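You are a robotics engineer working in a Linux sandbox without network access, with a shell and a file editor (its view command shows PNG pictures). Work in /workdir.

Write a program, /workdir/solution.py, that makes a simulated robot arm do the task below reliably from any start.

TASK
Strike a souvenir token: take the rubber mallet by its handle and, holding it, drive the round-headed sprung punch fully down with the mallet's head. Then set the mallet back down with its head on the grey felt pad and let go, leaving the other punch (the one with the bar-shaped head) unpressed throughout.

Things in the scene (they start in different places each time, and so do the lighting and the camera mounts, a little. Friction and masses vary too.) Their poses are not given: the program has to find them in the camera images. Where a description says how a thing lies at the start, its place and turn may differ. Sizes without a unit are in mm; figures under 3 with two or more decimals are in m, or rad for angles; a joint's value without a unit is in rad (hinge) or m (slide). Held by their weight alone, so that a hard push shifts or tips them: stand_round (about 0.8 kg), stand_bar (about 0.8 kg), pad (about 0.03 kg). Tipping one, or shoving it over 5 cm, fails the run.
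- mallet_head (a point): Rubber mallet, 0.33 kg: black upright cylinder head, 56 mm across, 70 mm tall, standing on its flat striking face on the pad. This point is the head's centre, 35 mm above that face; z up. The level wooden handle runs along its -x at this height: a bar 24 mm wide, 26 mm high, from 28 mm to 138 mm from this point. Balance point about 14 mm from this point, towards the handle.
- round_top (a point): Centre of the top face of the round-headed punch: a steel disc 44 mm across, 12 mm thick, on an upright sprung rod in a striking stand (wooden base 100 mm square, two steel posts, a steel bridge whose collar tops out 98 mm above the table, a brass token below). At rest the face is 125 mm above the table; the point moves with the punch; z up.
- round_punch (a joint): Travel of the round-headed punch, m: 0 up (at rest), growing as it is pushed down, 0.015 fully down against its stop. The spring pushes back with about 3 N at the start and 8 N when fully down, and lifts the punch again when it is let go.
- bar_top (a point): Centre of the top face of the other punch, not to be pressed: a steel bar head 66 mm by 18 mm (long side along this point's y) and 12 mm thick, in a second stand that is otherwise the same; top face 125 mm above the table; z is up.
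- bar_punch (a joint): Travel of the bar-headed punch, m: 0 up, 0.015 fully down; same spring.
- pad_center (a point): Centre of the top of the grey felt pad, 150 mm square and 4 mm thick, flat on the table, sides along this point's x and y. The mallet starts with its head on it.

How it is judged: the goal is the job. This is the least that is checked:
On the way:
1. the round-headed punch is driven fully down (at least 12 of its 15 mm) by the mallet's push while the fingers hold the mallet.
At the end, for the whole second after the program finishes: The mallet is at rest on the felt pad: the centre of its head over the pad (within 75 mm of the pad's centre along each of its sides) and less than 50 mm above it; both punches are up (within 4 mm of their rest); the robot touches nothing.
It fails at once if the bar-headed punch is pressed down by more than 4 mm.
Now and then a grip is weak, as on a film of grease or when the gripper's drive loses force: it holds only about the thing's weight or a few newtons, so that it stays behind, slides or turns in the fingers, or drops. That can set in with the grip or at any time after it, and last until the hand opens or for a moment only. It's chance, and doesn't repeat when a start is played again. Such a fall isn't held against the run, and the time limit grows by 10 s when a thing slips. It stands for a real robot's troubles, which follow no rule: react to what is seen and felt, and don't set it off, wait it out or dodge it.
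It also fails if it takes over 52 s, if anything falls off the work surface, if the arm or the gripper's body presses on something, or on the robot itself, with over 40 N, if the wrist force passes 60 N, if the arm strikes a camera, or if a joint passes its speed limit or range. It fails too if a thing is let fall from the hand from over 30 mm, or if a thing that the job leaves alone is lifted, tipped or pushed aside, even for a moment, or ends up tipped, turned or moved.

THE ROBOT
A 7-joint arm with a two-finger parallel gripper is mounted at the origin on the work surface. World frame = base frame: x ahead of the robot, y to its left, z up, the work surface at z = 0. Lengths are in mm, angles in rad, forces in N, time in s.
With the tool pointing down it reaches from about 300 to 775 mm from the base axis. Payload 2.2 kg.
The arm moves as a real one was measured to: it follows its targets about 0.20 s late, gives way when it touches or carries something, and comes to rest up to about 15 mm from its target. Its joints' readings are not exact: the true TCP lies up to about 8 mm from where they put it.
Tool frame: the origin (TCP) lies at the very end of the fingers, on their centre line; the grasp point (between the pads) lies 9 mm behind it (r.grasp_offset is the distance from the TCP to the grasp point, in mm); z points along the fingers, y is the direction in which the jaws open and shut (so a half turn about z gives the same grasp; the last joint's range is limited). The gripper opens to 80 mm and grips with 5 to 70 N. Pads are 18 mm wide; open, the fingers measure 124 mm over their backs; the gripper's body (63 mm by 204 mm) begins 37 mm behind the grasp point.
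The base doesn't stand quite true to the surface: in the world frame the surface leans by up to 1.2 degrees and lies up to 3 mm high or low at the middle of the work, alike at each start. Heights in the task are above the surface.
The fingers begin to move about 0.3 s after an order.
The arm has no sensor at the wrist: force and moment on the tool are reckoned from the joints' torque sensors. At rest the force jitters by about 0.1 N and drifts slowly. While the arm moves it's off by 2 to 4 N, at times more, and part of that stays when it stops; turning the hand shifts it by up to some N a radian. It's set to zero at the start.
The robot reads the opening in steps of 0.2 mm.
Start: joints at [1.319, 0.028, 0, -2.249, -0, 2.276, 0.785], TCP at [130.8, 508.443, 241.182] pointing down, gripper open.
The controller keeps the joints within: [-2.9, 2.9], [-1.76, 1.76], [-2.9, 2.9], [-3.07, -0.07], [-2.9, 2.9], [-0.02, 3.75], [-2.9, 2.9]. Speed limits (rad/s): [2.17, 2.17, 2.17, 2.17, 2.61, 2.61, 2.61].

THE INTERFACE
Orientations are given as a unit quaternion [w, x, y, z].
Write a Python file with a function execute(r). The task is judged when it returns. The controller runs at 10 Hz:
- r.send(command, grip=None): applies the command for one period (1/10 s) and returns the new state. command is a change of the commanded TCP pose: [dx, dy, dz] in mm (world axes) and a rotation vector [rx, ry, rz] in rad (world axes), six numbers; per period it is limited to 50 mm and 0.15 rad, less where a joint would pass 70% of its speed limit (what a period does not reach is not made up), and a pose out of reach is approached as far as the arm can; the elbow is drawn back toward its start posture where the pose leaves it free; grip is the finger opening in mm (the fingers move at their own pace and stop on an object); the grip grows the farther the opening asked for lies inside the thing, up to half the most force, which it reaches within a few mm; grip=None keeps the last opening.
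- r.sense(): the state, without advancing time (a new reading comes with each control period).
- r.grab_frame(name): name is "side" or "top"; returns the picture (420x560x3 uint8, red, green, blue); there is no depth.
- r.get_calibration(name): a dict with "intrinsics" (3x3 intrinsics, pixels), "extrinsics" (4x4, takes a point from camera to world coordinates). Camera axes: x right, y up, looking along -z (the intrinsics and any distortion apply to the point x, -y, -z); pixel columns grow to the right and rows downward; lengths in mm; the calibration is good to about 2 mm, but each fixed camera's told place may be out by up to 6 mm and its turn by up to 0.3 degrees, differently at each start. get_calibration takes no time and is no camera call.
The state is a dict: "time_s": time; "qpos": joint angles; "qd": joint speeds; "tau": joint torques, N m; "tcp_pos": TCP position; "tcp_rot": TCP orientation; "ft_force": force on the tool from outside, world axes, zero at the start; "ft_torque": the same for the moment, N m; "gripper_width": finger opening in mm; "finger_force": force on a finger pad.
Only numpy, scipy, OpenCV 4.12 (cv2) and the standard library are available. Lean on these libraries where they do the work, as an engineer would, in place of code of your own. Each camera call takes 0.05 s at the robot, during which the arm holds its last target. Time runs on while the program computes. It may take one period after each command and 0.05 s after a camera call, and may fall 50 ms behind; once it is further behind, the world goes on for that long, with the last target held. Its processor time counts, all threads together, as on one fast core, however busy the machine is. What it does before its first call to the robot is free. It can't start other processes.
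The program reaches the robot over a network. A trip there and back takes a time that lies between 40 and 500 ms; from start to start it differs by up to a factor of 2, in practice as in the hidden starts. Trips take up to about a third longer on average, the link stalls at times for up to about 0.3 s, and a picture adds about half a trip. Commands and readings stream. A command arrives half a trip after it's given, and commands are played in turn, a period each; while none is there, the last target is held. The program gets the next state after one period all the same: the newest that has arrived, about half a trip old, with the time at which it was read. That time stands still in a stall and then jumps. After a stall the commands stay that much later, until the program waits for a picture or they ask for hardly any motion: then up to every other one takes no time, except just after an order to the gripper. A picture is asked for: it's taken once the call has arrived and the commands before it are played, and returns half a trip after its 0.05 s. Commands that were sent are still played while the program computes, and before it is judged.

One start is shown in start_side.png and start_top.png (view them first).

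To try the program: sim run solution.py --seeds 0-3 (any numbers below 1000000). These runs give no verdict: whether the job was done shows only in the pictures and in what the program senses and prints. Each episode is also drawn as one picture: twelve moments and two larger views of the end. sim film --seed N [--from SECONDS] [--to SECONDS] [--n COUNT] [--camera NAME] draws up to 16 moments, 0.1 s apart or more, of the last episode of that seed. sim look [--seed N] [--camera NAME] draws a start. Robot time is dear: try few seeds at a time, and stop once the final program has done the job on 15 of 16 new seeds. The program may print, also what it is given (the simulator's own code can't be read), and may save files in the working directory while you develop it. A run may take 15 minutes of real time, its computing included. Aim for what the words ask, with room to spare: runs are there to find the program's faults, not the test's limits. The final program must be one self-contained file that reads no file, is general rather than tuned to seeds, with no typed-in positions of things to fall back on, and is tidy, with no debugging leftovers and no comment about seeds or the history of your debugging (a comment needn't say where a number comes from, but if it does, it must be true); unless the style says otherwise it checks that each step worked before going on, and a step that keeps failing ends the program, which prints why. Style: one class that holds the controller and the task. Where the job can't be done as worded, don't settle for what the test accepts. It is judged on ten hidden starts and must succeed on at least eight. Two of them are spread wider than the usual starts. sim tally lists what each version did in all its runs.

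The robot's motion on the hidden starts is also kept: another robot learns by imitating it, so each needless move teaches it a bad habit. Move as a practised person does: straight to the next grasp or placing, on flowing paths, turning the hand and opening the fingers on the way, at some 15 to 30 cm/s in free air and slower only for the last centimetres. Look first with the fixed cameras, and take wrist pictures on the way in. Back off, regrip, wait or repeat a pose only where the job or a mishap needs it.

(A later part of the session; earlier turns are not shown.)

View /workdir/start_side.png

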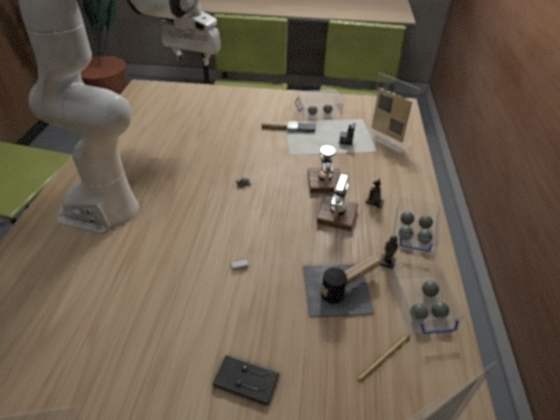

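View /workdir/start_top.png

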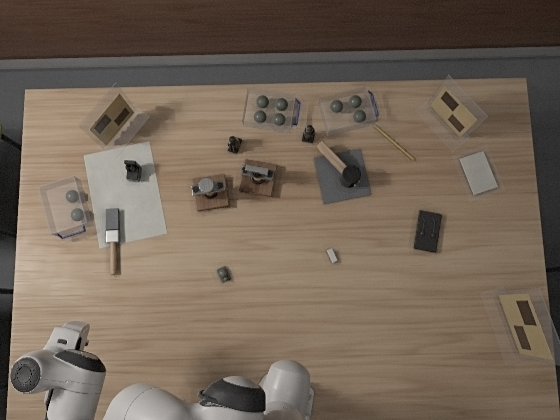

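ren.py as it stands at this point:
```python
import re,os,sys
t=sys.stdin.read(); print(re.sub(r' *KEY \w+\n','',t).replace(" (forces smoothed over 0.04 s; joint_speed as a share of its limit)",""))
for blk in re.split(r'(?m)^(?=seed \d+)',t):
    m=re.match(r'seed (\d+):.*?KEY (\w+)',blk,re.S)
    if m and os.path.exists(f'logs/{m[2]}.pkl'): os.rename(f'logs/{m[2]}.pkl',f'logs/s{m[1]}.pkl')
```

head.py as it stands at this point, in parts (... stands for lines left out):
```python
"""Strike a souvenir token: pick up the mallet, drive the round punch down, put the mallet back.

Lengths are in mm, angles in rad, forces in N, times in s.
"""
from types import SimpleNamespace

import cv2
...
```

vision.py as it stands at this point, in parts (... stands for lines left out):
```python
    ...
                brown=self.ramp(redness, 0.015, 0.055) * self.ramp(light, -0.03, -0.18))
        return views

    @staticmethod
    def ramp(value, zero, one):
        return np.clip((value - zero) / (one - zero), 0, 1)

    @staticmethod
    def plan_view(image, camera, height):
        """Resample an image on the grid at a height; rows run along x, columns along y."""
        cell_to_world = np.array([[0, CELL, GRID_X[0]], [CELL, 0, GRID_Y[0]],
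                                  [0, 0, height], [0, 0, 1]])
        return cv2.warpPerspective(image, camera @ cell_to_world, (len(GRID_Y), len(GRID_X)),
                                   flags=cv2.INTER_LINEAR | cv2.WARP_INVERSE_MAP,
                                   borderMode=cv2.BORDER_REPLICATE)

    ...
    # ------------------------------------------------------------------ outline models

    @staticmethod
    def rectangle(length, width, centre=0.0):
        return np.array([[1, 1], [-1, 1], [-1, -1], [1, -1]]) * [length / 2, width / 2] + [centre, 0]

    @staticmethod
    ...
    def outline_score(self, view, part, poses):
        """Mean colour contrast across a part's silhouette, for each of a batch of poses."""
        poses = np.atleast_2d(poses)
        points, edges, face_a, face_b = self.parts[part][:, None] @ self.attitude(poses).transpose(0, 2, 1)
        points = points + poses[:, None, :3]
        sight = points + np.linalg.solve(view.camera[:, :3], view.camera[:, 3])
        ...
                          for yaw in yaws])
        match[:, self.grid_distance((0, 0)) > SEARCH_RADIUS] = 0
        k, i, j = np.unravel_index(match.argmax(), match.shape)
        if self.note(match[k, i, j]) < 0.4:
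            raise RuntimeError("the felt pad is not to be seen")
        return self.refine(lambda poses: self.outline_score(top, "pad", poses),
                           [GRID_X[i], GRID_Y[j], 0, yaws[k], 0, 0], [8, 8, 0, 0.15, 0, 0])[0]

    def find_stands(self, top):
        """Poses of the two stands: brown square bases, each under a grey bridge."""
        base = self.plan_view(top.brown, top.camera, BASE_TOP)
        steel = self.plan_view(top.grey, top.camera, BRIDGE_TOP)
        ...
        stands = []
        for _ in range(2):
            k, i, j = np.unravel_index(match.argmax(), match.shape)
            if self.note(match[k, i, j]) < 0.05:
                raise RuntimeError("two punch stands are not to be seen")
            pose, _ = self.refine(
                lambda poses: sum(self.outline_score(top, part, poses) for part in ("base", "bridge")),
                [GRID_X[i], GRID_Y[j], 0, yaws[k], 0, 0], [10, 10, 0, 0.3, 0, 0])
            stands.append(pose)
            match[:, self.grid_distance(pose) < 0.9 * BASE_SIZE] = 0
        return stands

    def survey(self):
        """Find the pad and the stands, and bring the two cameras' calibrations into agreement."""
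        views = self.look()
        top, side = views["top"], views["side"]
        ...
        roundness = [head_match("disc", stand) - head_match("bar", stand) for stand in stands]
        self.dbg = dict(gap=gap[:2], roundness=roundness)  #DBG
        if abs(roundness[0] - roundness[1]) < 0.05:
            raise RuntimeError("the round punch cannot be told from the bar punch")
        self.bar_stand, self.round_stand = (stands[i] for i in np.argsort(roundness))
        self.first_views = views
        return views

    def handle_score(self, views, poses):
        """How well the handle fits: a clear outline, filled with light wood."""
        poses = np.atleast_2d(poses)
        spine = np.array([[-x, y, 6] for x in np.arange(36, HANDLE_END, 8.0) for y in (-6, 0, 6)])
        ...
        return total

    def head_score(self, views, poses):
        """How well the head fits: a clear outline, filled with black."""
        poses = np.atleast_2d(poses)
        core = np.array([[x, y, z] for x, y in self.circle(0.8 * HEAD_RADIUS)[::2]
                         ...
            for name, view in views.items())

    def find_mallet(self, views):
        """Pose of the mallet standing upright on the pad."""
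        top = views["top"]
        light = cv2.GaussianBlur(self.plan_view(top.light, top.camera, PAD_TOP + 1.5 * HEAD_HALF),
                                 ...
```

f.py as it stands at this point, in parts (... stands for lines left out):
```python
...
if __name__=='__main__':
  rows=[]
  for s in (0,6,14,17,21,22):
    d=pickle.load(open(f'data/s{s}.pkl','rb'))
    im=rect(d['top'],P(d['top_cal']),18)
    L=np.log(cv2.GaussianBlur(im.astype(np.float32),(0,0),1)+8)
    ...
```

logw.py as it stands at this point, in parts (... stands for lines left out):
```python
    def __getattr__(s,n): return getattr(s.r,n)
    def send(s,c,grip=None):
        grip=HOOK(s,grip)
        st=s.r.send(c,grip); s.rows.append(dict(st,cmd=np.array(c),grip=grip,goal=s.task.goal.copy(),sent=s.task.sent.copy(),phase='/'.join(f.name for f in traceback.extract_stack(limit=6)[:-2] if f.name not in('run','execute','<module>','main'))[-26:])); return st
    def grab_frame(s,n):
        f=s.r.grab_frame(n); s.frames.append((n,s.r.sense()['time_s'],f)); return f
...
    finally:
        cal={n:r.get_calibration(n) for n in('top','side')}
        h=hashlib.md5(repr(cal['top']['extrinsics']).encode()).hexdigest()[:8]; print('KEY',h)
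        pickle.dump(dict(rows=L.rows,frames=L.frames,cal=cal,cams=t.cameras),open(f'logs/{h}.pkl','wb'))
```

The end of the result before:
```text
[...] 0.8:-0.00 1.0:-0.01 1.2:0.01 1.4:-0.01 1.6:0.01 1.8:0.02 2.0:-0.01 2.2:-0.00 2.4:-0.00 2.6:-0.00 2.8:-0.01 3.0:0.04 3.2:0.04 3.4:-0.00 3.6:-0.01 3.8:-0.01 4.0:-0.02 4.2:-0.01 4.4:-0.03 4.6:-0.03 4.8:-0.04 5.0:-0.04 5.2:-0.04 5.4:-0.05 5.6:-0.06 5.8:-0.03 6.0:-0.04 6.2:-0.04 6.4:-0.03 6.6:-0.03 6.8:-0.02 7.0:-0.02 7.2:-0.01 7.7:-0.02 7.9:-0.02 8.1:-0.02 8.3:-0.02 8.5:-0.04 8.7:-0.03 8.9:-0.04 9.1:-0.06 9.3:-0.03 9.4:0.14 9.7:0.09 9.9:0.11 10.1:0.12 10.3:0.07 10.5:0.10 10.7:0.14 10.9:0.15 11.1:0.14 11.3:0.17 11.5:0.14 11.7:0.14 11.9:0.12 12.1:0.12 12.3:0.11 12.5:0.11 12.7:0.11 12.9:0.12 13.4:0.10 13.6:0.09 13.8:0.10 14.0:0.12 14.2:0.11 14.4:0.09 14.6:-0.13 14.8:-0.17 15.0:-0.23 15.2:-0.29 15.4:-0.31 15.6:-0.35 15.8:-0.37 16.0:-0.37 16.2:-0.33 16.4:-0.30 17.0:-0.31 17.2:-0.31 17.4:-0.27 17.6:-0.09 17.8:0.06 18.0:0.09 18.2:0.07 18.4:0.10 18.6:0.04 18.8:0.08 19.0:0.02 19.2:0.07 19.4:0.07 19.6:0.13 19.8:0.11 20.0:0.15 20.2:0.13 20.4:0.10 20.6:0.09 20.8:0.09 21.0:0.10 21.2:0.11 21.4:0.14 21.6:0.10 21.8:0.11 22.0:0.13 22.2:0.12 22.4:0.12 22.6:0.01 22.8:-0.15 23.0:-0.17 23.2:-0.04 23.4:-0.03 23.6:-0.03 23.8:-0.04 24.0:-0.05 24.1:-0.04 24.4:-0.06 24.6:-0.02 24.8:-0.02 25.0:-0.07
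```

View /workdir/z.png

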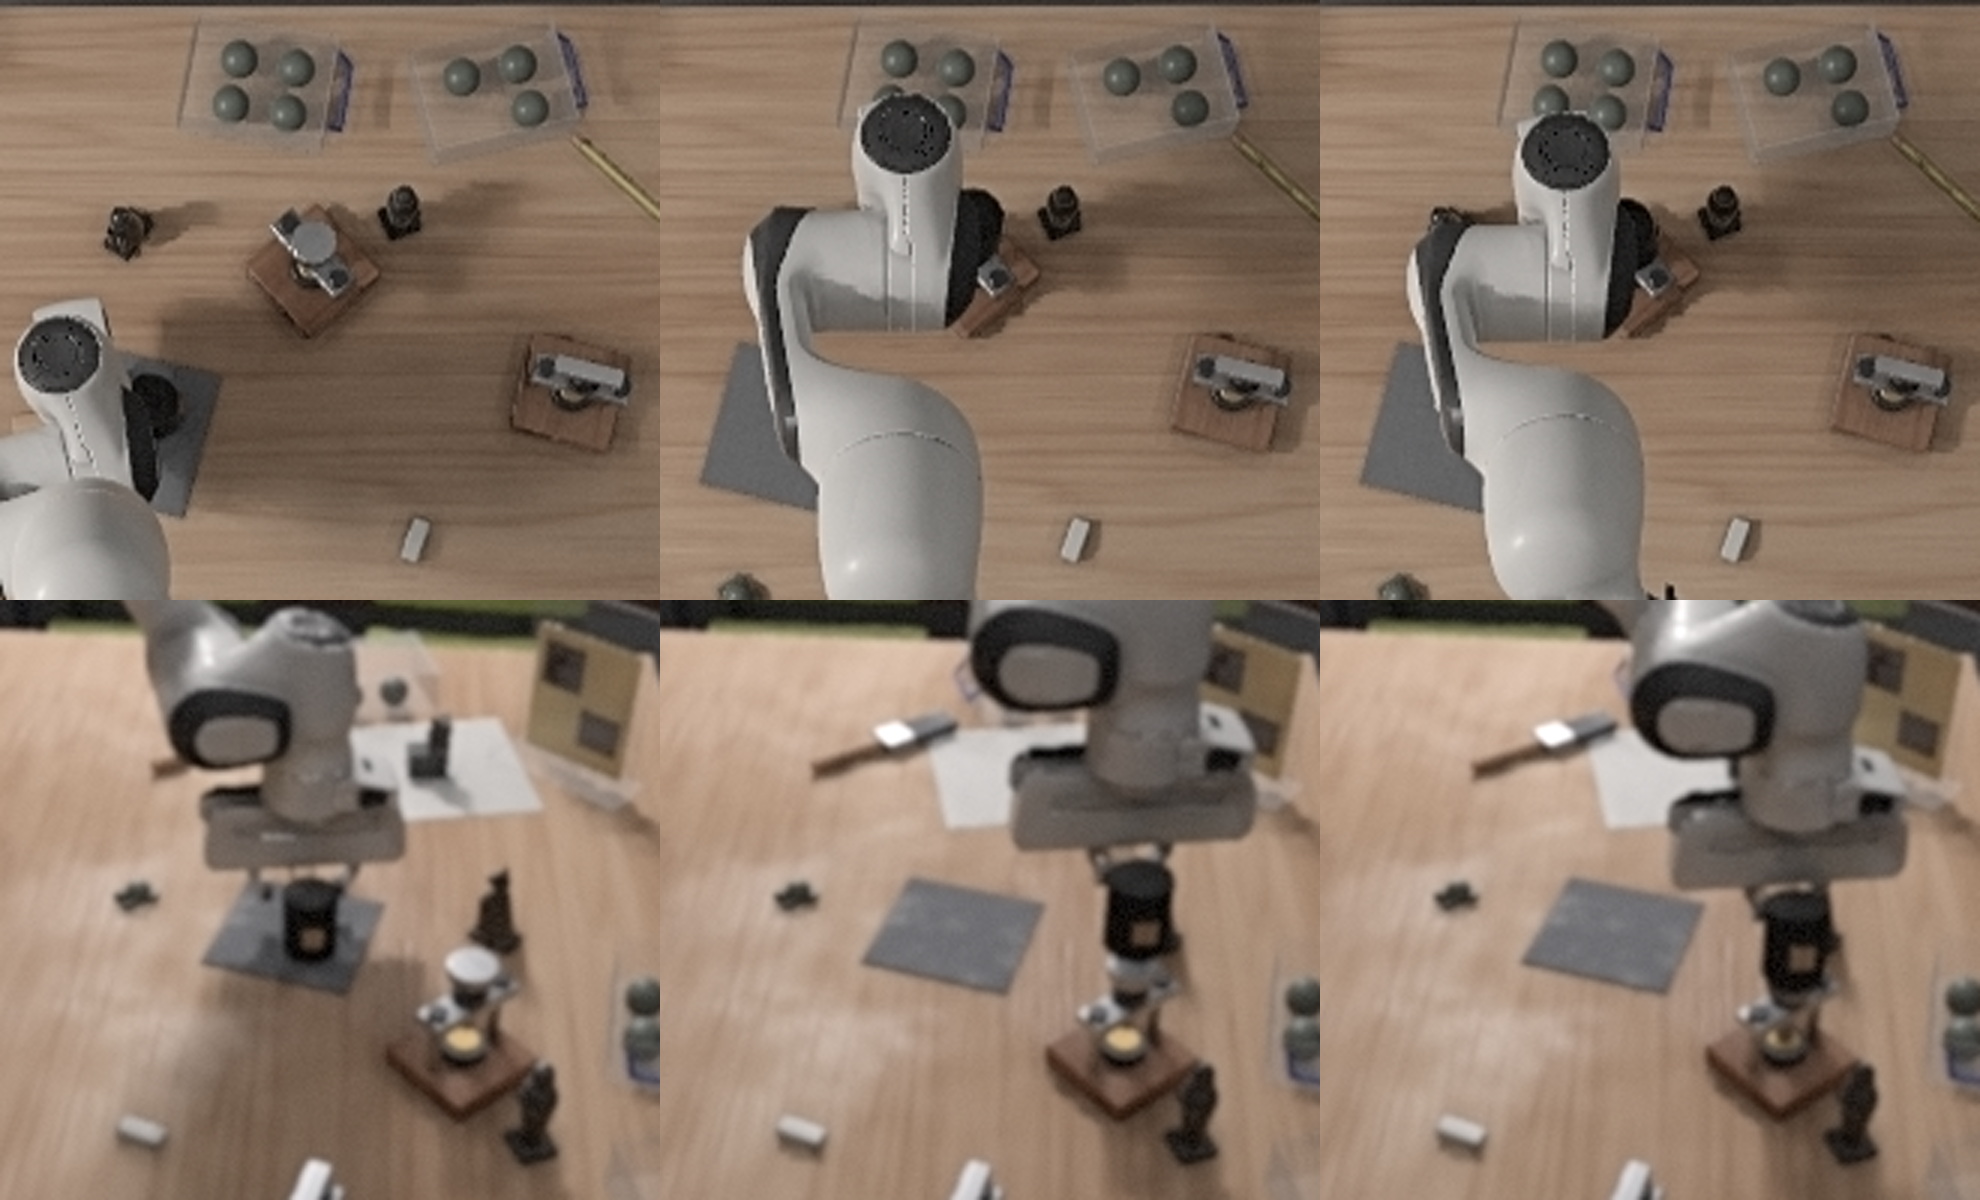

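```bash
cd /workdir; cat > p1.py <<'E'
"""Strike a souvenir token: pick up the mallet, drive the round punch down, put the mallet back.

Lengths are in mm, angles in rad, forces in N, times in s. A pose is (x, y, z, yaw, pitch, roll);
the hand's pose is that of its TCP, with the fingers pointing down at zero pitch and roll.
"""
from collections import deque
from itertools import product
from types import SimpleNamespace

import cv2
import numpy as np
from scipy.ndimage import gaussian_filter1d
from scipy.optimize import differential_evolution
from scipy.spatial.transform import Rotation

UP = np.array([0.0, 0.0, 1.0])
RISE, TURN, PITCH = np.eye(6)[2:5]  # unit changes of a pose

# The things.
HEAD_RADIUS, HEAD_HALF = 28.0, 35.0
HANDLE_END, HANDLE_WIDTH, HANDLE_HALF = 138.0, 24.0, 13.0
PAD_SIZE, PAD_TOP = 150.0, 4.0
BASE_SIZE, BASE_TOP = 100.0, 18.0
BRIDGE_SIZE, BRIDGE_TOP = (24.0, 92.0), 86.0
DISC_RADIUS, BAR_SIZE = 22.0, (18.0, 66.0)
PUNCH_TOP, PUNCH_TRAVEL = 125.0, 15.0

# Seeing. Things are searched for on a plan-view grid over the table within the arm's reach.
CELL = 3.0
GRID_X = np.arange(150.0, 900.0, CELL)
GRID_Y = np.arange(-600.0, 600.0, CELL)
SEARCH_RADIUS = 830.0
VIEW_WEIGHT = {"top": 1.0, "side": 0.5}
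SIDE_TRUST = np.array([0.6, 0.4, 0, 0, 0, 0])  # the side camera's share in x and y

# The robot.
PERIOD = 0.1
NEAR_REACH, FAR_REACH = 350.0, 735.0
WRIST_CENTRE, WRIST_RANGE = np.pi / 4, 2.6  # hand yaw less arm azimuth: mid-range, usable half-range
LOAD_SAG = 7.0  # how far the arm gives way under the mallet
OPENING = 66.0

# Moving and feeling.
TRAVEL_SPEED, LIFT_SPEED, NEAR_SPEED, TOUCH_SPEED = 280.0, 180.0, 70.0, 36.0
TURN_SPEED = 1.1
CARRY_GAP = 50.0  # over the punches; enough for a mallet that droops in the fingers
AIM_INSET = 5.0  # the punch meets the face a little toward the grip, which eases the twist on it
STOP_FORCE = 11.0  # more than the spring can give: the punch is against its stop
MAX_GRASPS = 5
LAST_GRASP_TIME = 46.0


class TokenStriker:
    """Finds the things, moves the arm and runs the task."""

    def __init__(self, r):
        cv2.setNumThreads(1)
        self.r = r
        self.parts = {
            "pad": self.prism(self.rectangle(PAD_SIZE, PAD_SIZE), 0, PAD_TOP),
            "base": self.prism(self.rectangle(BASE_SIZE, BASE_SIZE), 0, BASE_TOP),
            "bridge": self.prism(self.rectangle(*BRIDGE_SIZE), BRIDGE_TOP - 10, BRIDGE_TOP),
            "disc": self.prism(self.circle(DISC_RADIUS), PUNCH_TOP - 1, PUNCH_TOP),
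            "bar": self.prism(self.rectangle(*BAR_SIZE), PUNCH_TOP - 1, PUNCH_TOP),
            "head": self.prism(self.circle(HEAD_RADIUS), -HEAD_HALF, HEAD_HALF),
            "handle": self.prism(
                self.rectangle(HANDLE_END - HEAD_RADIUS, HANDLE_WIDTH)
                - [(HANDLE_END + HEAD_RADIUS) / 2, 0], -HANDLE_HALF, HANDLE_HALF),
        }
        self.cameras = {}
        for name in VIEW_WEIGHT:
            calibration = r.get_calibration(name)
            self.cameras[name] = (calibration["intrinsics"] @ np.diag([1, -1, -1])
                                  @ np.linalg.inv(calibration["extrinsics"])[:3])
        self.pad = self.round_stand = self.bar_stand = self.obstacles = self.first_views = None

        self.state = r.sense()
        heading = Rotation.from_quat(self.state["tcp_rot"], scalar_first=True).apply([1, 0, 0])
        self.goal = np.r_[self.state["tcp_pos"], self.azimuth(heading), 0, 0]  # where the hand should be
        self.trim = np.zeros(6)  # added to the goal to make up for the arm's friction and sag
        self.targets = deque([self.goal] * 6, maxlen=6)  # the last poses sent to the arm
        self.fresh = True  # whether the last period brought a new reading
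        self.struck = False

E
python3 - <<'E'
s=open('vision.py').read()
s=s[:s.index('    def survey')]
s=s.replace('self.note(match[k, i, j])','match[k, i, j]')
s=s.replace('def rectangle(length, width, centre=0.0)','def rectangle(length, width)').replace(' + [centre, 0]','')
s=s.replace('''    @staticmethod
    def attitude(poses):
        """Rotation matrices of poses given as x, y, z, yaw, pitch, roll."""
        return Rotation.from_euler("ZYX", np.asarray(poses)[..., 3:]).as_matrix()
''','''    @staticmethod
    def attitude(poses):
        return Rotation.from_euler("ZYX", poses[..., 3:])

    def to_world(self, points, poses):
        """Points given in a thing's own frame, for one pose of it or a batch of poses."""
        return points @ self.attitude(poses).inv().as_matrix() + poses[..., None, :3]
''').replace("points, edges, face_a, face_b = self.parts[part][:, None] @ self.attitude(poses).transpose(0, 2, 1)","turned = self.parts[part][:, None] @ self.attitude(poses).inv().as_matrix()\n        points, edges, face_a, face_b = turned")
s=s.replace('''        return self.refine(lambda poses: self.outline_score(top, "pad"''','''        return self.refine(lambda poses: self.outline_score(top, "pad"''')
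s=s.replace('''"""Poses of the two stands: brown square bases, each under a grey bridge."""''','''"""Rough poses of the two stands: brown square bases, each under a grey bridge."""''')
a=s.index('            pose, _ = self.refine(\n'); 
s=s[:a]+'''            stands.append(np.array([GRID_X[i], GRID_Y[j], 0, yaws[k], 0, 0]))
            match[:, self.grid_distance(stands[-1]) < 0.9 * BASE_SIZE] = 0
        return stands

'''
open('p2.py','w').write(s)
E
cat > p3.py <<'E'
    def fit_stand(self, top, rough, head):
        """Best pose of a stand, supposing that its punch has the given head."""
        return self.refine(
            lambda poses: sum(self.outline_score(top, part, poses) for part in ("base", "bridge", head)),
            rough, [10, 10, 0, 0.3, 0, 0], rounds=12)[0]

    def survey(self, views):
        """Find the pad and the stands, and bring the two cameras' calibrations into agreement."""
        top, side = views["top"], views["side"]
        pad = self.find_pad(top)
        fits = [{head: self.fit_stand(top, rough, head) for head in ("disc", "bar")}
                for rough in self.find_stands(top)]
        roundness = [self.outline_score(top, "disc", fit["disc"])[0]
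                     - self.outline_score(top, "bar", fit["bar"])[0] for fit in fits]
        stands = [fit["disc" if score > 0 else "bar"] for fit, score in zip(fits, roundness)]

        def side_score(shifts):
            return self.outline_score(side, "pad", pad + shifts) + sum(
                self.outline_score(side, "base", stand + shifts) for stand in stands)

        gap, _ = self.refine(side_score, np.zeros(6), [24, 26, 0, 0, 0, 0], rounds=20)
        shift = SIDE_TRUST * gap
        top.camera[:, 3] -= top.camera[:, :3] @ shift[:3]
        side.camera[:, 3] += side.camera[:, :3] @ (gap - shift)[:3]

        nudges = shift + [[x, y, 0, 0, 0, 0] for x in range(-4, 5, 2) for y in range(-9, 10, 3)]
        for i, fit in enumerate(fits):
            roundness[i] += VIEW_WEIGHT["side"] * (
                self.outline_score(side, "disc", fit["disc"] + nudges).max()
                - self.outline_score(side, "bar", fit["bar"] + nudges).max())
        self.dbg = dict(gap=gap[:2], roundness=roundness)  #DBG
        if abs(roundness[0] - roundness[1]) < 0.05:
            raise RuntimeError("the round punch cannot be told from the bar punch")
        self.pad = pad + shift
        self.round_stand = fits[np.argmax(roundness)]["disc"] + shift
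        self.bar_stand = fits[np.argmin(roundness)]["bar"] + shift
        self.first_views = views

    def handle_score(self, views, poses):
        """How well the handle fits: a clear outline, filled with light wood."""
        spine = np.array([[-x, y, 0] for x in np.arange(40, HANDLE_END, 8.0) for y in (-6, 0, 6)])
        points = self.to_world(spine, np.atleast_2d(poses))
        total = 0
        for name, view in views.items():
            pixels = self.project(view.camera, points)
            not_wood = np.maximum(self.sample(view.grey, pixels), self.sample(view.dark, pixels))
            total += VIEW_WEIGHT[name] * (self.outline_score(view, "handle", poses)
                                          - 0.4 * not_wood.mean(axis=1))
        return total

    def head_blackness(self, view, poses):
        """How black a picture is, from 0 to 1, where the head would be."""
        core = 0.8 * np.array([[x, y, z] for x, y in self.circle(HEAD_RADIUS)[::2]
                               for z in (-HEAD_HALF, HEAD_HALF)])
        points = self.to_world(core, np.atleast_2d(poses))
        return self.sample(view.dark, self.project(view.camera, points)).mean(axis=1)

    def head_score(self, views, poses):
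        """How well the head fits: a clear outline, filled with black."""
        return sum(VIEW_WEIGHT[name] * (self.outline_score(view, "head", poses)
                                        + 0.5 * self.head_blackness(view, poses))
                   for name, view in views.items())

    def fit_mallet(self, views, guess, pitches, spread):
        """Fit the head near a guess, swing the handle round it, then refine both within a spread."""
        def score(poses):
            return self.head_score(views, poses) + self.handle_score(views, poses)

        head, _ = self.refine(lambda poses: self.head_score(views, poses),
                              guess, [20, 20, 0, abs(guess[5]), 0, 0])
        fan = np.array([head + yaw * TURN + pitch * PITCH
                        for yaw in np.radians(np.arange(0, 360, 2)) for pitch in pitches])
        return self.refine(score, fan[score(fan).argmax()], spread, rounds=3 * np.count_nonzero(spread))

    def find_mallet(self, views):
        """Pose of the mallet standing upright on the pad."""
        top = views["top"]
        light = self.plan_view(top.light, top.camera, PAD_TOP + 1.5 * HEAD_HALF)
        light = cv2.GaussianBlur(light, (0, 0), HEAD_RADIUS / 2 / CELL)
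        light[self.grid_distance(self.pad) > PAD_SIZE / 2] = np.inf
        i, j = np.unravel_index(light.argmin(), light.shape)
        pose, score = self.fit_mallet(views, [GRID_X[i], GRID_Y[j], PAD_TOP + HEAD_HALF, 0, 0, 0],
                                      [0], [3, 3, 0, 0.08, 0, 0])
        self.dbg.update(score=score)  #DBG
        if score < 0.9:
            raise RuntimeError("the mallet is not to be seen on the pad")
        return pose

    def find_fallen_mallet(self, views):
        """Pose of the mallet wherever and however it lies, or None if it is not to be seen."""
        off_pad = self.grid_distance(self.pad) > 0.7 * PAD_SIZE
        match = 1.0
        for name, view in views.items():
            now = self.plan_view(view.dark, view.camera, HEAD_HALF)
            before = self.plan_view(self.first_views[name].dark, view.camera, HEAD_HALF)
            new = cv2.GaussianBlur((now - before * off_pad).clip(0), (0, 0), HEAD_RADIUS / 2 / CELL)
            match = match * (new + 0.05) ** VIEW_WEIGHT[name]
        match[self.grid_distance((0, 0)) > SEARCH_RADIUS] = 0
        fits = []
        for _ in range(3):
            i, j = np.unravel_index(match.argmax(), match.shape)
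            floor = 0 if off_pad[i, j] else PAD_TOP
            for height, roll in ((HEAD_HALF, 0), (HEAD_RADIUS, np.pi / 2)):
                fits.append(self.fit_mallet(views, [GRID_X[i], GRID_Y[j], floor + height, 0, 0, roll],
                                            [-0.3, -0.12, 0, 0.25, 0.5], [8, 8, 16, 0.1, 0.2, 0.3]))
            print("fits", [(p.round(2).tolist(), round(s, 2)) for p, s in fits])  #DBG
            pose, score = max(fits, key=lambda fit: fit[1])
            if score > 1.4:
                break
            match[self.grid_distance((GRID_X[i], GRID_Y[j])) < 2 * HEAD_RADIUS] = 0
        return pose if score > 1.0 else None

    def map_obstacles(self, views, mallet):
        """Points on the stands and on the dark ornaments, which both cameras see standing up."""
        points = [self.to_world(self.parts[part][0][::3], stand)
                  for stand, head in ((self.round_stand, "disc"), (self.bar_stand, "bar"))
                  for part in ("base", "bridge", head)]
        known = np.min([self.grid_distance(pose) for pose in (mallet, self.round_stand, self.bar_stand)], 0)
        for height in np.arange(30.0, PUNCH_TOP, 15.0):
            solid = known > BASE_SIZE / 2
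            for view in views.values():
                solid &= self.plan_view(view.light, view.camera, height) < -0.5
            i, j = np.nonzero(solid[::2, ::2])
            points.append(np.c_[GRID_X[2 * i], GRID_Y[2 * j], np.full(len(i), height)])
        self.obstacles = np.vstack(points)

    def is_on_pad(self, mallet):
        x, y, z = self.attitude(self.pad).inv().apply(mallet[:3] - self.pad[:3])
        return max(abs(x), abs(y)) < PAD_SIZE / 2 - 20 and z < PAD_TOP + HEAD_HALF + 10

    # ------------------------------------------------------------------ planning

    @staticmethod
    def azimuth(point):
        return np.arctan2(point[1], point[0])

    def hand_boxes(self):
        """The gripper's body and its open fingers, as low and high corners in the hand's frame."""
        palm, span = self.r.grasp_offset + 37, OPENING / 2 + 22
        return [[(-32, -102, palm), (32, 102, palm + 110)], [(-11, -span, 0), (11, span, palm)]]

    @staticmethod
    def mallet_box(grasp, droop=0.0):
        return [grasp.shape.min(axis=0) - droop * UP, grasp.shape.max(axis=0)]

    def clearance(self, poses, boxes):
        """Distance from boxes that move with the hand to the nearest obstacle, for each pose."""
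        poses = np.atleast_2d(poses)
        local = (self.obstacles - poses[:, None, :3]) @ self.attitude(poses).as_matrix()
        beyond = np.array([np.maximum(low - local, local - high) for low, high in boxes])
        distance = np.linalg.norm(beyond.clip(0), axis=-1) + beyond.max(axis=-1).clip(None, 0)
        return distance.min(axis=(0, 2))

    def strain(self, pose):
        """Cost of a hand pose near the end of the arm's reach or of the last joint's range."""
        radius = np.hypot(*pose[:2])
        wrist = abs(pose[3] - self.azimuth(pose) - WRIST_CENTRE)
        return 3 * max(NEAR_REACH - radius, 0, radius - FAR_REACH) + 2000 * max(wrist - WRIST_RANGE, 0)

    def plan_grasp(self, mallet):
        """Grip the handle close to the head; farther back or leaning only to clear an obstacle."""
        options = []
        for lever, lean, half_turns in product((52, 60, 70, 80), (0, 0.3, 0.6), range(-4, 3)):
            pose = np.r_[self.to_world(np.array([[-lever, 0, 0]]), mallet)[0],
                         mallet[3] + half_turns * np.pi, lean if half_turns % 2 else -lean, 0]
            pose[:3] -= self.r.grasp_offset * self.attitude(pose).apply(UP)
            pose[2] = max(pose[2], HANDLE_HALF)
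            cost = lever + 40 * lean + 10 * abs(pose[3] - self.goal[3]) + self.strain(pose)
            options.append((cost, pose))
        costs, poses = map(np.array, zip(*options))
        room = self.clearance(poses, self.hand_boxes())
        best = np.argmin(costs + 0.4 * (15 - room).clip(0) ** 2)
        pose = poses[best]
        self.dbg.update(room=room[best], room0=room[0], option=best // 7)  #DBG
        if room[best] < -10:
            raise RuntimeError("there is no room for the hand at the mallet's handle")
        head = self.to_world(self.parts["head"][0], mallet)
        handle = self.to_world(self.parts["handle"][0], mallet)
        to_hand = self.attitude(pose).inv()
        return SimpleNamespace(
            pose=pose,
            face=to_hand.apply(np.r_[mallet[:2], head[:, 2].min()] - pose[:3]),
            along=to_hand.apply([np.cos(mallet[3]), np.sin(mallet[3]), 0]),
            shape=to_hand.apply(np.vstack([head, handle]) - pose[:3]))

    def hand_pose(self, grasp, point, yaw, inset=0.0):
        """The hand's pose that puts the underside of the mallet's head on a point."""
        pose = np.r_[point, yaw, grasp.pose[4:]]
        pose[:3] -= self.attitude(pose).apply(grasp.face - inset * grasp.along)
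        return pose

    def bar_distance(self, grasp, poses):
        """How near the held mallet comes to the bar punch, seen from above."""
        points = self.to_world(grasp.shape[::5], poses)
        return np.linalg.norm(points[..., :2] - self.bar_stand[:2], axis=-1).min()

    def plan_strike(self, grasp):
        """Hand pose at first touch on the round punch, with the handle clear of the bar punch."""
        def cost(pose):
            return (30 * abs(pose[3] - grasp.pose[3]) + self.strain(pose)
                    + 3 * max(85 - self.bar_distance(grasp, pose), 0))

        punch = np.r_[self.round_stand[:2], PUNCH_TOP]
        return min((self.hand_pose(grasp, punch, grasp.pose[3] + turn, AIM_INSET)
                    for turn in np.linspace(-2.4, 2.4, 33)), key=cost)

    def plan_rest(self, grasp, yaw):
        """Hand pose with the head near the pad's middle, turned from a yaw no more than room needs."""
        options = []
        for dx, dy, turn in product((0, -22, 22), (0, -22, 22), np.linspace(-2.4, 2.4, 17)):
            pose = self.hand_pose(grasp, self.pad[:3] + [dx, dy, PAD_TOP], yaw + turn)
            options.append((np.hypot(dx, dy) + 30 * abs(turn) + self.strain(pose), pose))
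        costs, poses = map(np.array, zip(*options))
        room = self.clearance(poses, self.hand_boxes() + [self.mallet_box(grasp)])
        self.dbg.update(rest_room=room[np.argmin(costs + 0.3 * (32 - room).clip(0) ** 2)])  #DBG
        return poses[np.argmin(costs + 0.3 * (32 - room).clip(0) ** 2)]

    def plan_route(self, low, high, grasp=None):
        """Waypoints from just over a pose at the table to one above the punches.

        The route climbs at a slant where there is room. With the mallet in hand it bows round the
        bar punch, on which a slipping mallet must not fall.
        """
        boxes = self.hand_boxes() + ([self.mallet_box(grasp, droop=15)] if grasp else [])
        start = low + 60 * RISE
        span = high - start
        distance = max(np.hypot(*span[:2]), 1.0)
        sideways = np.array([-span[1], span[0], 0, 0, 0, 0]) / distance
        safe_height = high[2] if grasp else PUNCH_TOP + CARRY_GAP

        def route(slant, bow):
            crest, middle = start + slant * span, start + (slant + 2) / 3 * span
            crest[2], middle[2] = max(crest[2], safe_height), max(middle[2], safe_height)
            return np.array([start, crest + min(3 * slant, 1) * bow * sideways, middle + bow * sideways, high])

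        def samples(waypoints):
            return np.vstack([np.linspace(a, b, 7)[1:] for a, b in zip(waypoints, waypoints[1:])])

        def length(waypoints):
            return np.linalg.norm(np.diff(waypoints[:, :3], axis=0), axis=1).sum()

        def detour_cost(waypoints):
            poses = samples(waypoints)
            return (length(waypoints) + max(map(self.strain, waypoints))
                    + 3 * max(75 - self.bar_distance(grasp, poses), 0))

        def cost(waypoints):
            room = self.clearance(samples(waypoints), boxes)
            return (detour_cost(waypoints) if grasp else length(waypoints)) + ((35 - room).clip(0) ** 2).sum()

        bows = (0, -40, 40, -80, 80, -120, 120, -160, 160)
        return min((min((route(slant, bow) for bow in bows), key=detour_cost) if grasp else route(slant, 0)
                    for slant in (0.5, 0.35, 0.2, 0.1, 0)), key=cost)

    # ------------------------------------------------------------------ control

    @property
    def height(self):
        return self.state["tcp_pos"][2]

    @property
    def holding(self):
        return 0.7 * HANDLE_WIDTH < self.state["gripper_width"] < 1.6 * HANDLE_WIDTH

    def step(self, goal, grip=None):
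        """Send the arm one period toward a goal."""
        target, last = goal + self.trim, self.targets[-1]
        turn = (self.attitude(target) * self.attitude(last).inv()).as_rotvec()
        state = self.r.send(np.r_[(target - last)[:3], turn], grip)
        self.fresh = state["time_s"] > self.state["time_s"]
        self.state, self.goal = state, goal
        self.targets.append(target)

    def steer(self):
        """Learn by how much the arm stays beside its targets, unless it is moving fast sideways."""
        targets = np.array(self.targets)
        if self.fresh and np.linalg.norm(targets[-2, :2] - targets[-5, :2]) < 20:
            lagged = np.average(targets[-5:-1, :2], axis=0, weights=[1, 2, 2, 1])
            shortfall = (lagged - self.state["tcp_pos"][:2]).clip(-25, 25)
            self.trim[:2] += 0.35 * (shortfall - self.trim[:2])

    def path(self, legs):
        """Poses, a period apart, along (waypoint, speed) legs with the corners rounded off."""
        waypoints = np.array([self.goal] + [pose for pose, _ in legs])
        moves = np.diff(waypoints, axis=0)
        durations = np.maximum(np.linalg.norm(moves[:, :3], axis=1) / [speed for _, speed in legs],
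                               np.linalg.norm(moves[:, 3:], axis=1) / TURN_SPEED)
        arrivals = np.r_[0, np.cumsum(durations)]
        times = np.arange(-2 * PERIOD, arrivals[-1] + 3 * PERIOD, PERIOD)
        poses = np.column_stack([np.interp(times, arrivals, column) for column in waypoints.T])
        nearest = min(NEAR_REACH, np.hypot(*waypoints[0, :2]), np.hypot(*waypoints[-1, :2]))
        poses[:, :2] *= np.maximum(nearest / np.linalg.norm(poses[:, :2], axis=1, keepdims=True), 1)
        poses = gaussian_filter1d(poses, 1.5, axis=0, mode="nearest", radius=3)
        poses[-1] = waypoints[-1]
        return poses

    def follow(self, legs, grip=None):
        """Move along legs, yielding after each new reading so that the caller can watch or stop."""
        for pose in self.path(legs):
            move = (pose - self.goal)[:3]
            if move[2] > 0.5:  # the joints' friction turns round when the arm rises
                self.trim[:2] *= 0.6
            self.step(pose, grip)
            while not self.fresh and np.linalg.norm(move) < 1.2 * TOUCH_SPEED * PERIOD:
                self.step(pose)  # do not creep on blind while the link stalls
            if self.fresh:
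                yield

    def move(self, legs, grip=None):
        for _ in self.follow(legs, grip):
            pass

    def wait_for(self, condition, seconds, grip=None):
        for _ in range(round(seconds / PERIOD)):
            self.step(self.goal, grip)
            if condition():
                return True
        return False

    def lower_mallet(self, legs, contact_height, done):
        """Carry the mallet along legs that end going down on something, until done(push) says so.

        Returns the (height, push) readings of the last part, or None if the mallet was lost.
        """
        free, readings = deque([self.state["ft_force"][2]], maxlen=10), []
        came_down = False
        self.trim[2] = LOAD_SAG
        for _ in self.follow(legs):
            if not self.holding:
                return None
            gap = self.height - contact_height
            came_down = came_down or (gap < CARRY_GAP - 10
                                      and np.linalg.norm((self.goal - legs[-1][0])[:2]) < 5)
            if not came_down:
                free.append(self.state["ft_force"][2])
            else:
                readings.append((self.height, self.state["ft_force"][2] - np.median(free)))
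                if len(readings) > 1 and done(np.mean([push for _, push in readings[-2:]])):
                    break
            if gap > 5 and self.targets[-1][2] < self.targets[-2][2]:
                self.steer()
        return np.array(readings).reshape(-1, 2)

    # ------------------------------------------------------------------ the task's steps

    def pick_up(self, grasp):
        """Go to the handle and close the fingers on it; True if they hold it."""
        self.trim[2] = 0
        route = self.plan_route(grasp.pose, self.goal)[-2::-1]
        legs = [(pose, TRAVEL_SPEED) for pose in route]
        legs += [(grasp.pose + 40 * RISE, 1.5 * NEAR_SPEED), (grasp.pose - 2 * RISE, NEAR_SPEED)]
        forces = deque(maxlen=12)
        for _ in self.follow(legs, OPENING):
            if self.height < route[-1][2] + 60:
                self.steer()
            forces.append(self.state["ft_force"][2])
            if forces[-1] - np.median(forces) > 8:
                print("The hand met something on its way to the handle.")
                return False
        for _ in range(10):
            miss = grasp.pose[:3] - self.state["tcp_pos"]
            if np.hypot(*miss[:2]) < 4 and abs(miss[2]) < 4:
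                break
            self.steer()
            self.trim[2] += 0.15 * np.clip(miss[2], -10, 10)
            self.step(self.goal)
        self.wait_for(lambda: self.state["finger_force"] > 20 or self.state["gripper_width"] < 10, 1.6, grip=0)
        print("grasp", (grasp.pose[:3] - self.state["tcp_pos"]).round(1), self.state["gripper_width"], self.state["finger_force"])  #DBG
        if not self.holding or self.state["finger_force"] < 15:
            print("The fingers have no firm hold of the handle.")
            return False
        return True

    def strike(self, grasp):
        """Carry the mallet to the round punch and drive it to its stop; False if the mallet is lost."""
        touch = self.plan_strike(grasp)
        route = self.plan_route(grasp.pose, touch + CARRY_GAP * RISE, grasp)
        legs = [(route[0], LIFT_SPEED)] + [(pose, TRAVEL_SPEED) for pose in route[1:]]
        legs += [(touch + 10 * RISE, NEAR_SPEED), (touch - 70 * RISE, TOUCH_SPEED)]
        deepest = touch[2] - PUNCH_TRAVEL - 20
        readings = self.lower_mallet(legs, touch[2], lambda push: push > STOP_FORCE or self.height < deepest)
        if readings is None:
            return False
        heights, pushes = readings.T
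        if len(pushes) and pushes[-2:].mean() > STOP_FORCE:
            first_touch = heights[pushes < 2].min(initial=heights[0])
            self.struck = first_touch - heights[-1] > PUNCH_TRAVEL / 2
            print("press", round(first_touch - touch[2], 1), round(first_touch - heights[-1], 1), pushes[-1].round(1), (touch[:2] - self.state["tcp_pos"][:2]).round(1))  #DBG
        if not self.struck:
            print("The punch was not felt to reach its stop.")
        return True

    def set_down(self, grasp):
        """Carry the mallet from the punch until it rests on the pad; returns its pose, None if lost."""
        above = self.goal.copy()
        above[2] = self.hand_pose(grasp, PUNCH_TOP * UP, above[3])[2] + CARRY_GAP
        rest = self.plan_rest(grasp, above[3])
        route = self.plan_route(rest, above, grasp)[::-1]
        legs = [(above, LIFT_SPEED)] + [(pose, TRAVEL_SPEED) for pose in route[1:]]
        legs += [(rest + 12 * RISE, 1.5 * NEAR_SPEED), (rest - 40 * RISE, TOUCH_SPEED)]

        def landed(push):
            gap = self.height - rest[2]
            return push > (3 if gap < 6 else 9) or gap < -12

        if self.lower_mallet(legs, rest[2], landed) is None:
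            return None
        print("rest", (self.state["tcp_pos"] - rest[:3]).round(1))  #DBG
        hand = np.r_[self.state["tcp_pos"], rest[3:]]
        return np.r_[self.to_world(grasp.face[None], hand)[0] + HEAD_HALF * UP, 0, 0, 0]

    def let_go(self):
        """Stop pushing and open the fingers."""
        self.trim[2] = 0
        self.goal = self.goal + (self.height - self.goal[2]) * RISE
        if not self.wait_for(lambda: self.state["gripper_width"] > 40, 2.0, grip=OPENING):
            raise RuntimeError("the fingers do not open")

    def look_for_mallet(self):
        """Swing the arm out of the cameras' way and find the mallet again."""
        for _ in range(2):
            above = self.goal + max(PUNCH_TOP + CARRY_GAP - self.goal[2], 0) * RISE
            bearing = min(self.azimuth(above) + 0.65, 1.6)
            aside = np.array([420 * np.cos(bearing), 420 * np.sin(bearing), 240,
                              above[3] + bearing - self.azimuth(above), 0, 0])
            self.move([(above, LIFT_SPEED), (aside, TRAVEL_SPEED)], OPENING)
            mallet = self.find_fallen_mallet(self.look())
            if mallet is not None:
                return mallet
        raise RuntimeError("the mallet is nowhere to be seen")

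    def carry_back(self, grasp):
        """Take a mallet that was picked up after the strike straight to the pad."""
        raise NotImplementedError

    def attempt(self, mallet):
        """Pick the mallet up, strike if that is still to do, and put it down; True if it is seen there."""
        grasp = self.plan_grasp(mallet)
        if not self.pick_up(grasp):
            self.let_go()
            return False
        placed = self.set_down(grasp) if self.struck or self.strike(grasp) else None
        if placed is None:
            print("The mallet slipped out of the fingers.")
            return False
        self.let_go()
        self.move([(self.goal + 110 * RISE, LIFT_SPEED)])
        blackness = max(self.head_blackness(view, placed)[0] for view in self.look().values())
        print("black", blackness, self.dbg)  #DBG
        return self.is_on_pad(placed) and blackness > 0.25

    def run(self):
        views = self.look()
        self.survey(views)
        mallet = self.find_mallet(views)
        self.map_obstacles(views, mallet)
        for _ in range(MAX_GRASPS):
            if self.attempt(mallet) and self.struck:
                return
            mallet = self.look_for_mallet()
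            if self.struck and self.is_on_pad(mallet):
                return
            if self.state["time_s"] > LAST_GRASP_TIME:
                raise RuntimeError("there is no time left for another try")
        raise RuntimeError(f"the job is not done after {MAX_GRASPS} grasps")


def execute(r):
    try:
        TokenStriker(r).run()
        print("The token is struck and the mallet is back on the pad.")
    except RuntimeError as reason:
        print(f"Giving up: {reason}.")
E
cat p1.py p2.py p3.py > dev.py
sed -i 's/sent=s.task.sent.copy()/sent=s.task.targets[-1].copy()/; s/^    finally:/    except RuntimeError as e: print("GIVE UP",e)\n    else: print("DONE")\n    finally:/; s/cams=t.cameras)/cams=t.cameras,pad=t.pad,rs=t.round_stand,bs=t.bar_stand)/' logw.py
cat > go.sh <<'E'
#!/bin/bash
# usage: go.sh seeds [hookfile]
grep -v '#DBG' dev.py > solution.py
(cat dev.py; echo 'CLS=TokenStriker; np.set_printoptions(precision=2,suppress=True,legacy="1.25")'; cat logw.py $2) > trial.py
sim run trial.py --seeds $1 | python3 ren.py
E
chmod +x go.sh
cat > off.py <<'E'
import pickle,time,cv2,numpy as np,sys
from dev import *
np.set_printoptions(precision=2,suppress=True,linewidth=220,legacy='1.25')
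class R:
    grasp_offset=8.8
    def __init__(s,d): s.d=d
    def grab_frame(s,n): return s.d[n]
    def get_calibration(s,n): return s.d[n+'_cal']
    def sense(s): return dict(tcp_pos=np.array([130.8,508.4,241.6]),tcp_rot=np.array([0,.7903,.6127,0]),time_s=0)
def one(d):
    t=TokenStriker(R(d)); c=time.process_time; T=[c()]; v=t.look(); t.survey(v); m=t.find_mallet(v); t.map_obstacles(v,m); T+=[c()]
    g=t.plan_grasp(m); r0=t.plan_route(g.pose,t.goal); T+=[c()]; k=t.plan_strike(g); r1=t.plan_route(g.pose,k+50*RISE,g); T+=[c()]; e=t.plan_rest(g,k[3]); r2=t.plan_route(e,k+50*RISE,g); T+=[c()]
    im=cv2.resize(t.plan_view(d['top'][...,::-1].copy(),t.cameras['top'],40),None,fx=1.5,fy=1.5)
    px=lambda p:np.round(np.c_[(p[:,1]+600)/2,(p[:,0]-150)/2]).astype(np.int32)
    for q in px(t.obstacles[t.obstacles[:,2]>55]): im[q[1],q[0]]=(0,255,255)
    for r,col in((r0,(255,255,255)),(r1,(0,0,255)),(r2,(255,0,0))): cv2.polylines(im,[px(r)],False,col); cv2.circle(im,tuple(px(r)[1]),2,col)
    for p,col in((g.pose,(255,255,255)),(e,(255,0,0))): cv2.polylines(im,[px(t.to_world(np.c_[t.rectangle(63,204),[46]*4],p))],True,col)
    for p,col in((k,(0,0,255)),(g.pose,(0,255,0))): cv2.polylines(im,[cv2.convexHull(px(t.to_world(g.shape,p)))],True,col)
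    return t,m,im[60:340,40:560].copy(),np.diff(T),np.array([g.pose[3],k[3]-g.pose[3],e[3]-k[3]])
if __name__=='__main__':
  ims=[]
  for s in range(24):
    t,m,im,T,y=one(pickle.load(open(f'data/s{s}.pkl','rb'))); cv2.putText(im,str(s),(5,20),0,.7,(0,255,0),2); ims.append(im)
    print(s,T,len(t.obstacles),y,*[np.array(x).round(2) for x in t.dbg.values()])
  cv2.imwrite('z.png',np.vstack([np.hstack(ims[i*4:i*4+4]) for i in range(6)]))
E
OMP_NUM_THREADS=1 python3 off.py
```

View /workdir/z.png

```text
0 [0.47 0.06 0.04 0.14] 1687 [1.76 0.   0.  ] [-7.05 -0.32] [-0.34  0.28] 1.92 61.57 61.57 0 42.43
Traceback (most recent call last):
  File "/workdir/off.py", line 23, in <module>
    t,m,im,T,y=one(pickle.load(open(f'data/s{s}.pkl','rb'))); cv2.putText(im,str(s),(5,20),0,.7,(0,255,0),2); ims.append(im)
               ~~~^^^^^^^^^^^^^^^^^^^^^^^^^^^^^^^^^^^^^^^^^^
  File "/workdir/off.py", line 12, in one
    g=t.plan_grasp(m); r0=t.plan_route(g.pose,t.goal); T+=[c()]; k=t.plan_strike(g); r1=t.plan_route(g.pose,k+50*RISE,g); T+=[c()]; e=t.plan_rest(g,k[3]); r2=t.plan_route(e,k+50*RISE,g); T+=[c()]
  File "/workdir/dev.py", line 415, in plan_grasp
    raise RuntimeError("there is no room for the hand at the mallet's handle")
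RuntimeError: there is no room for the hand at the mallet's handle
```

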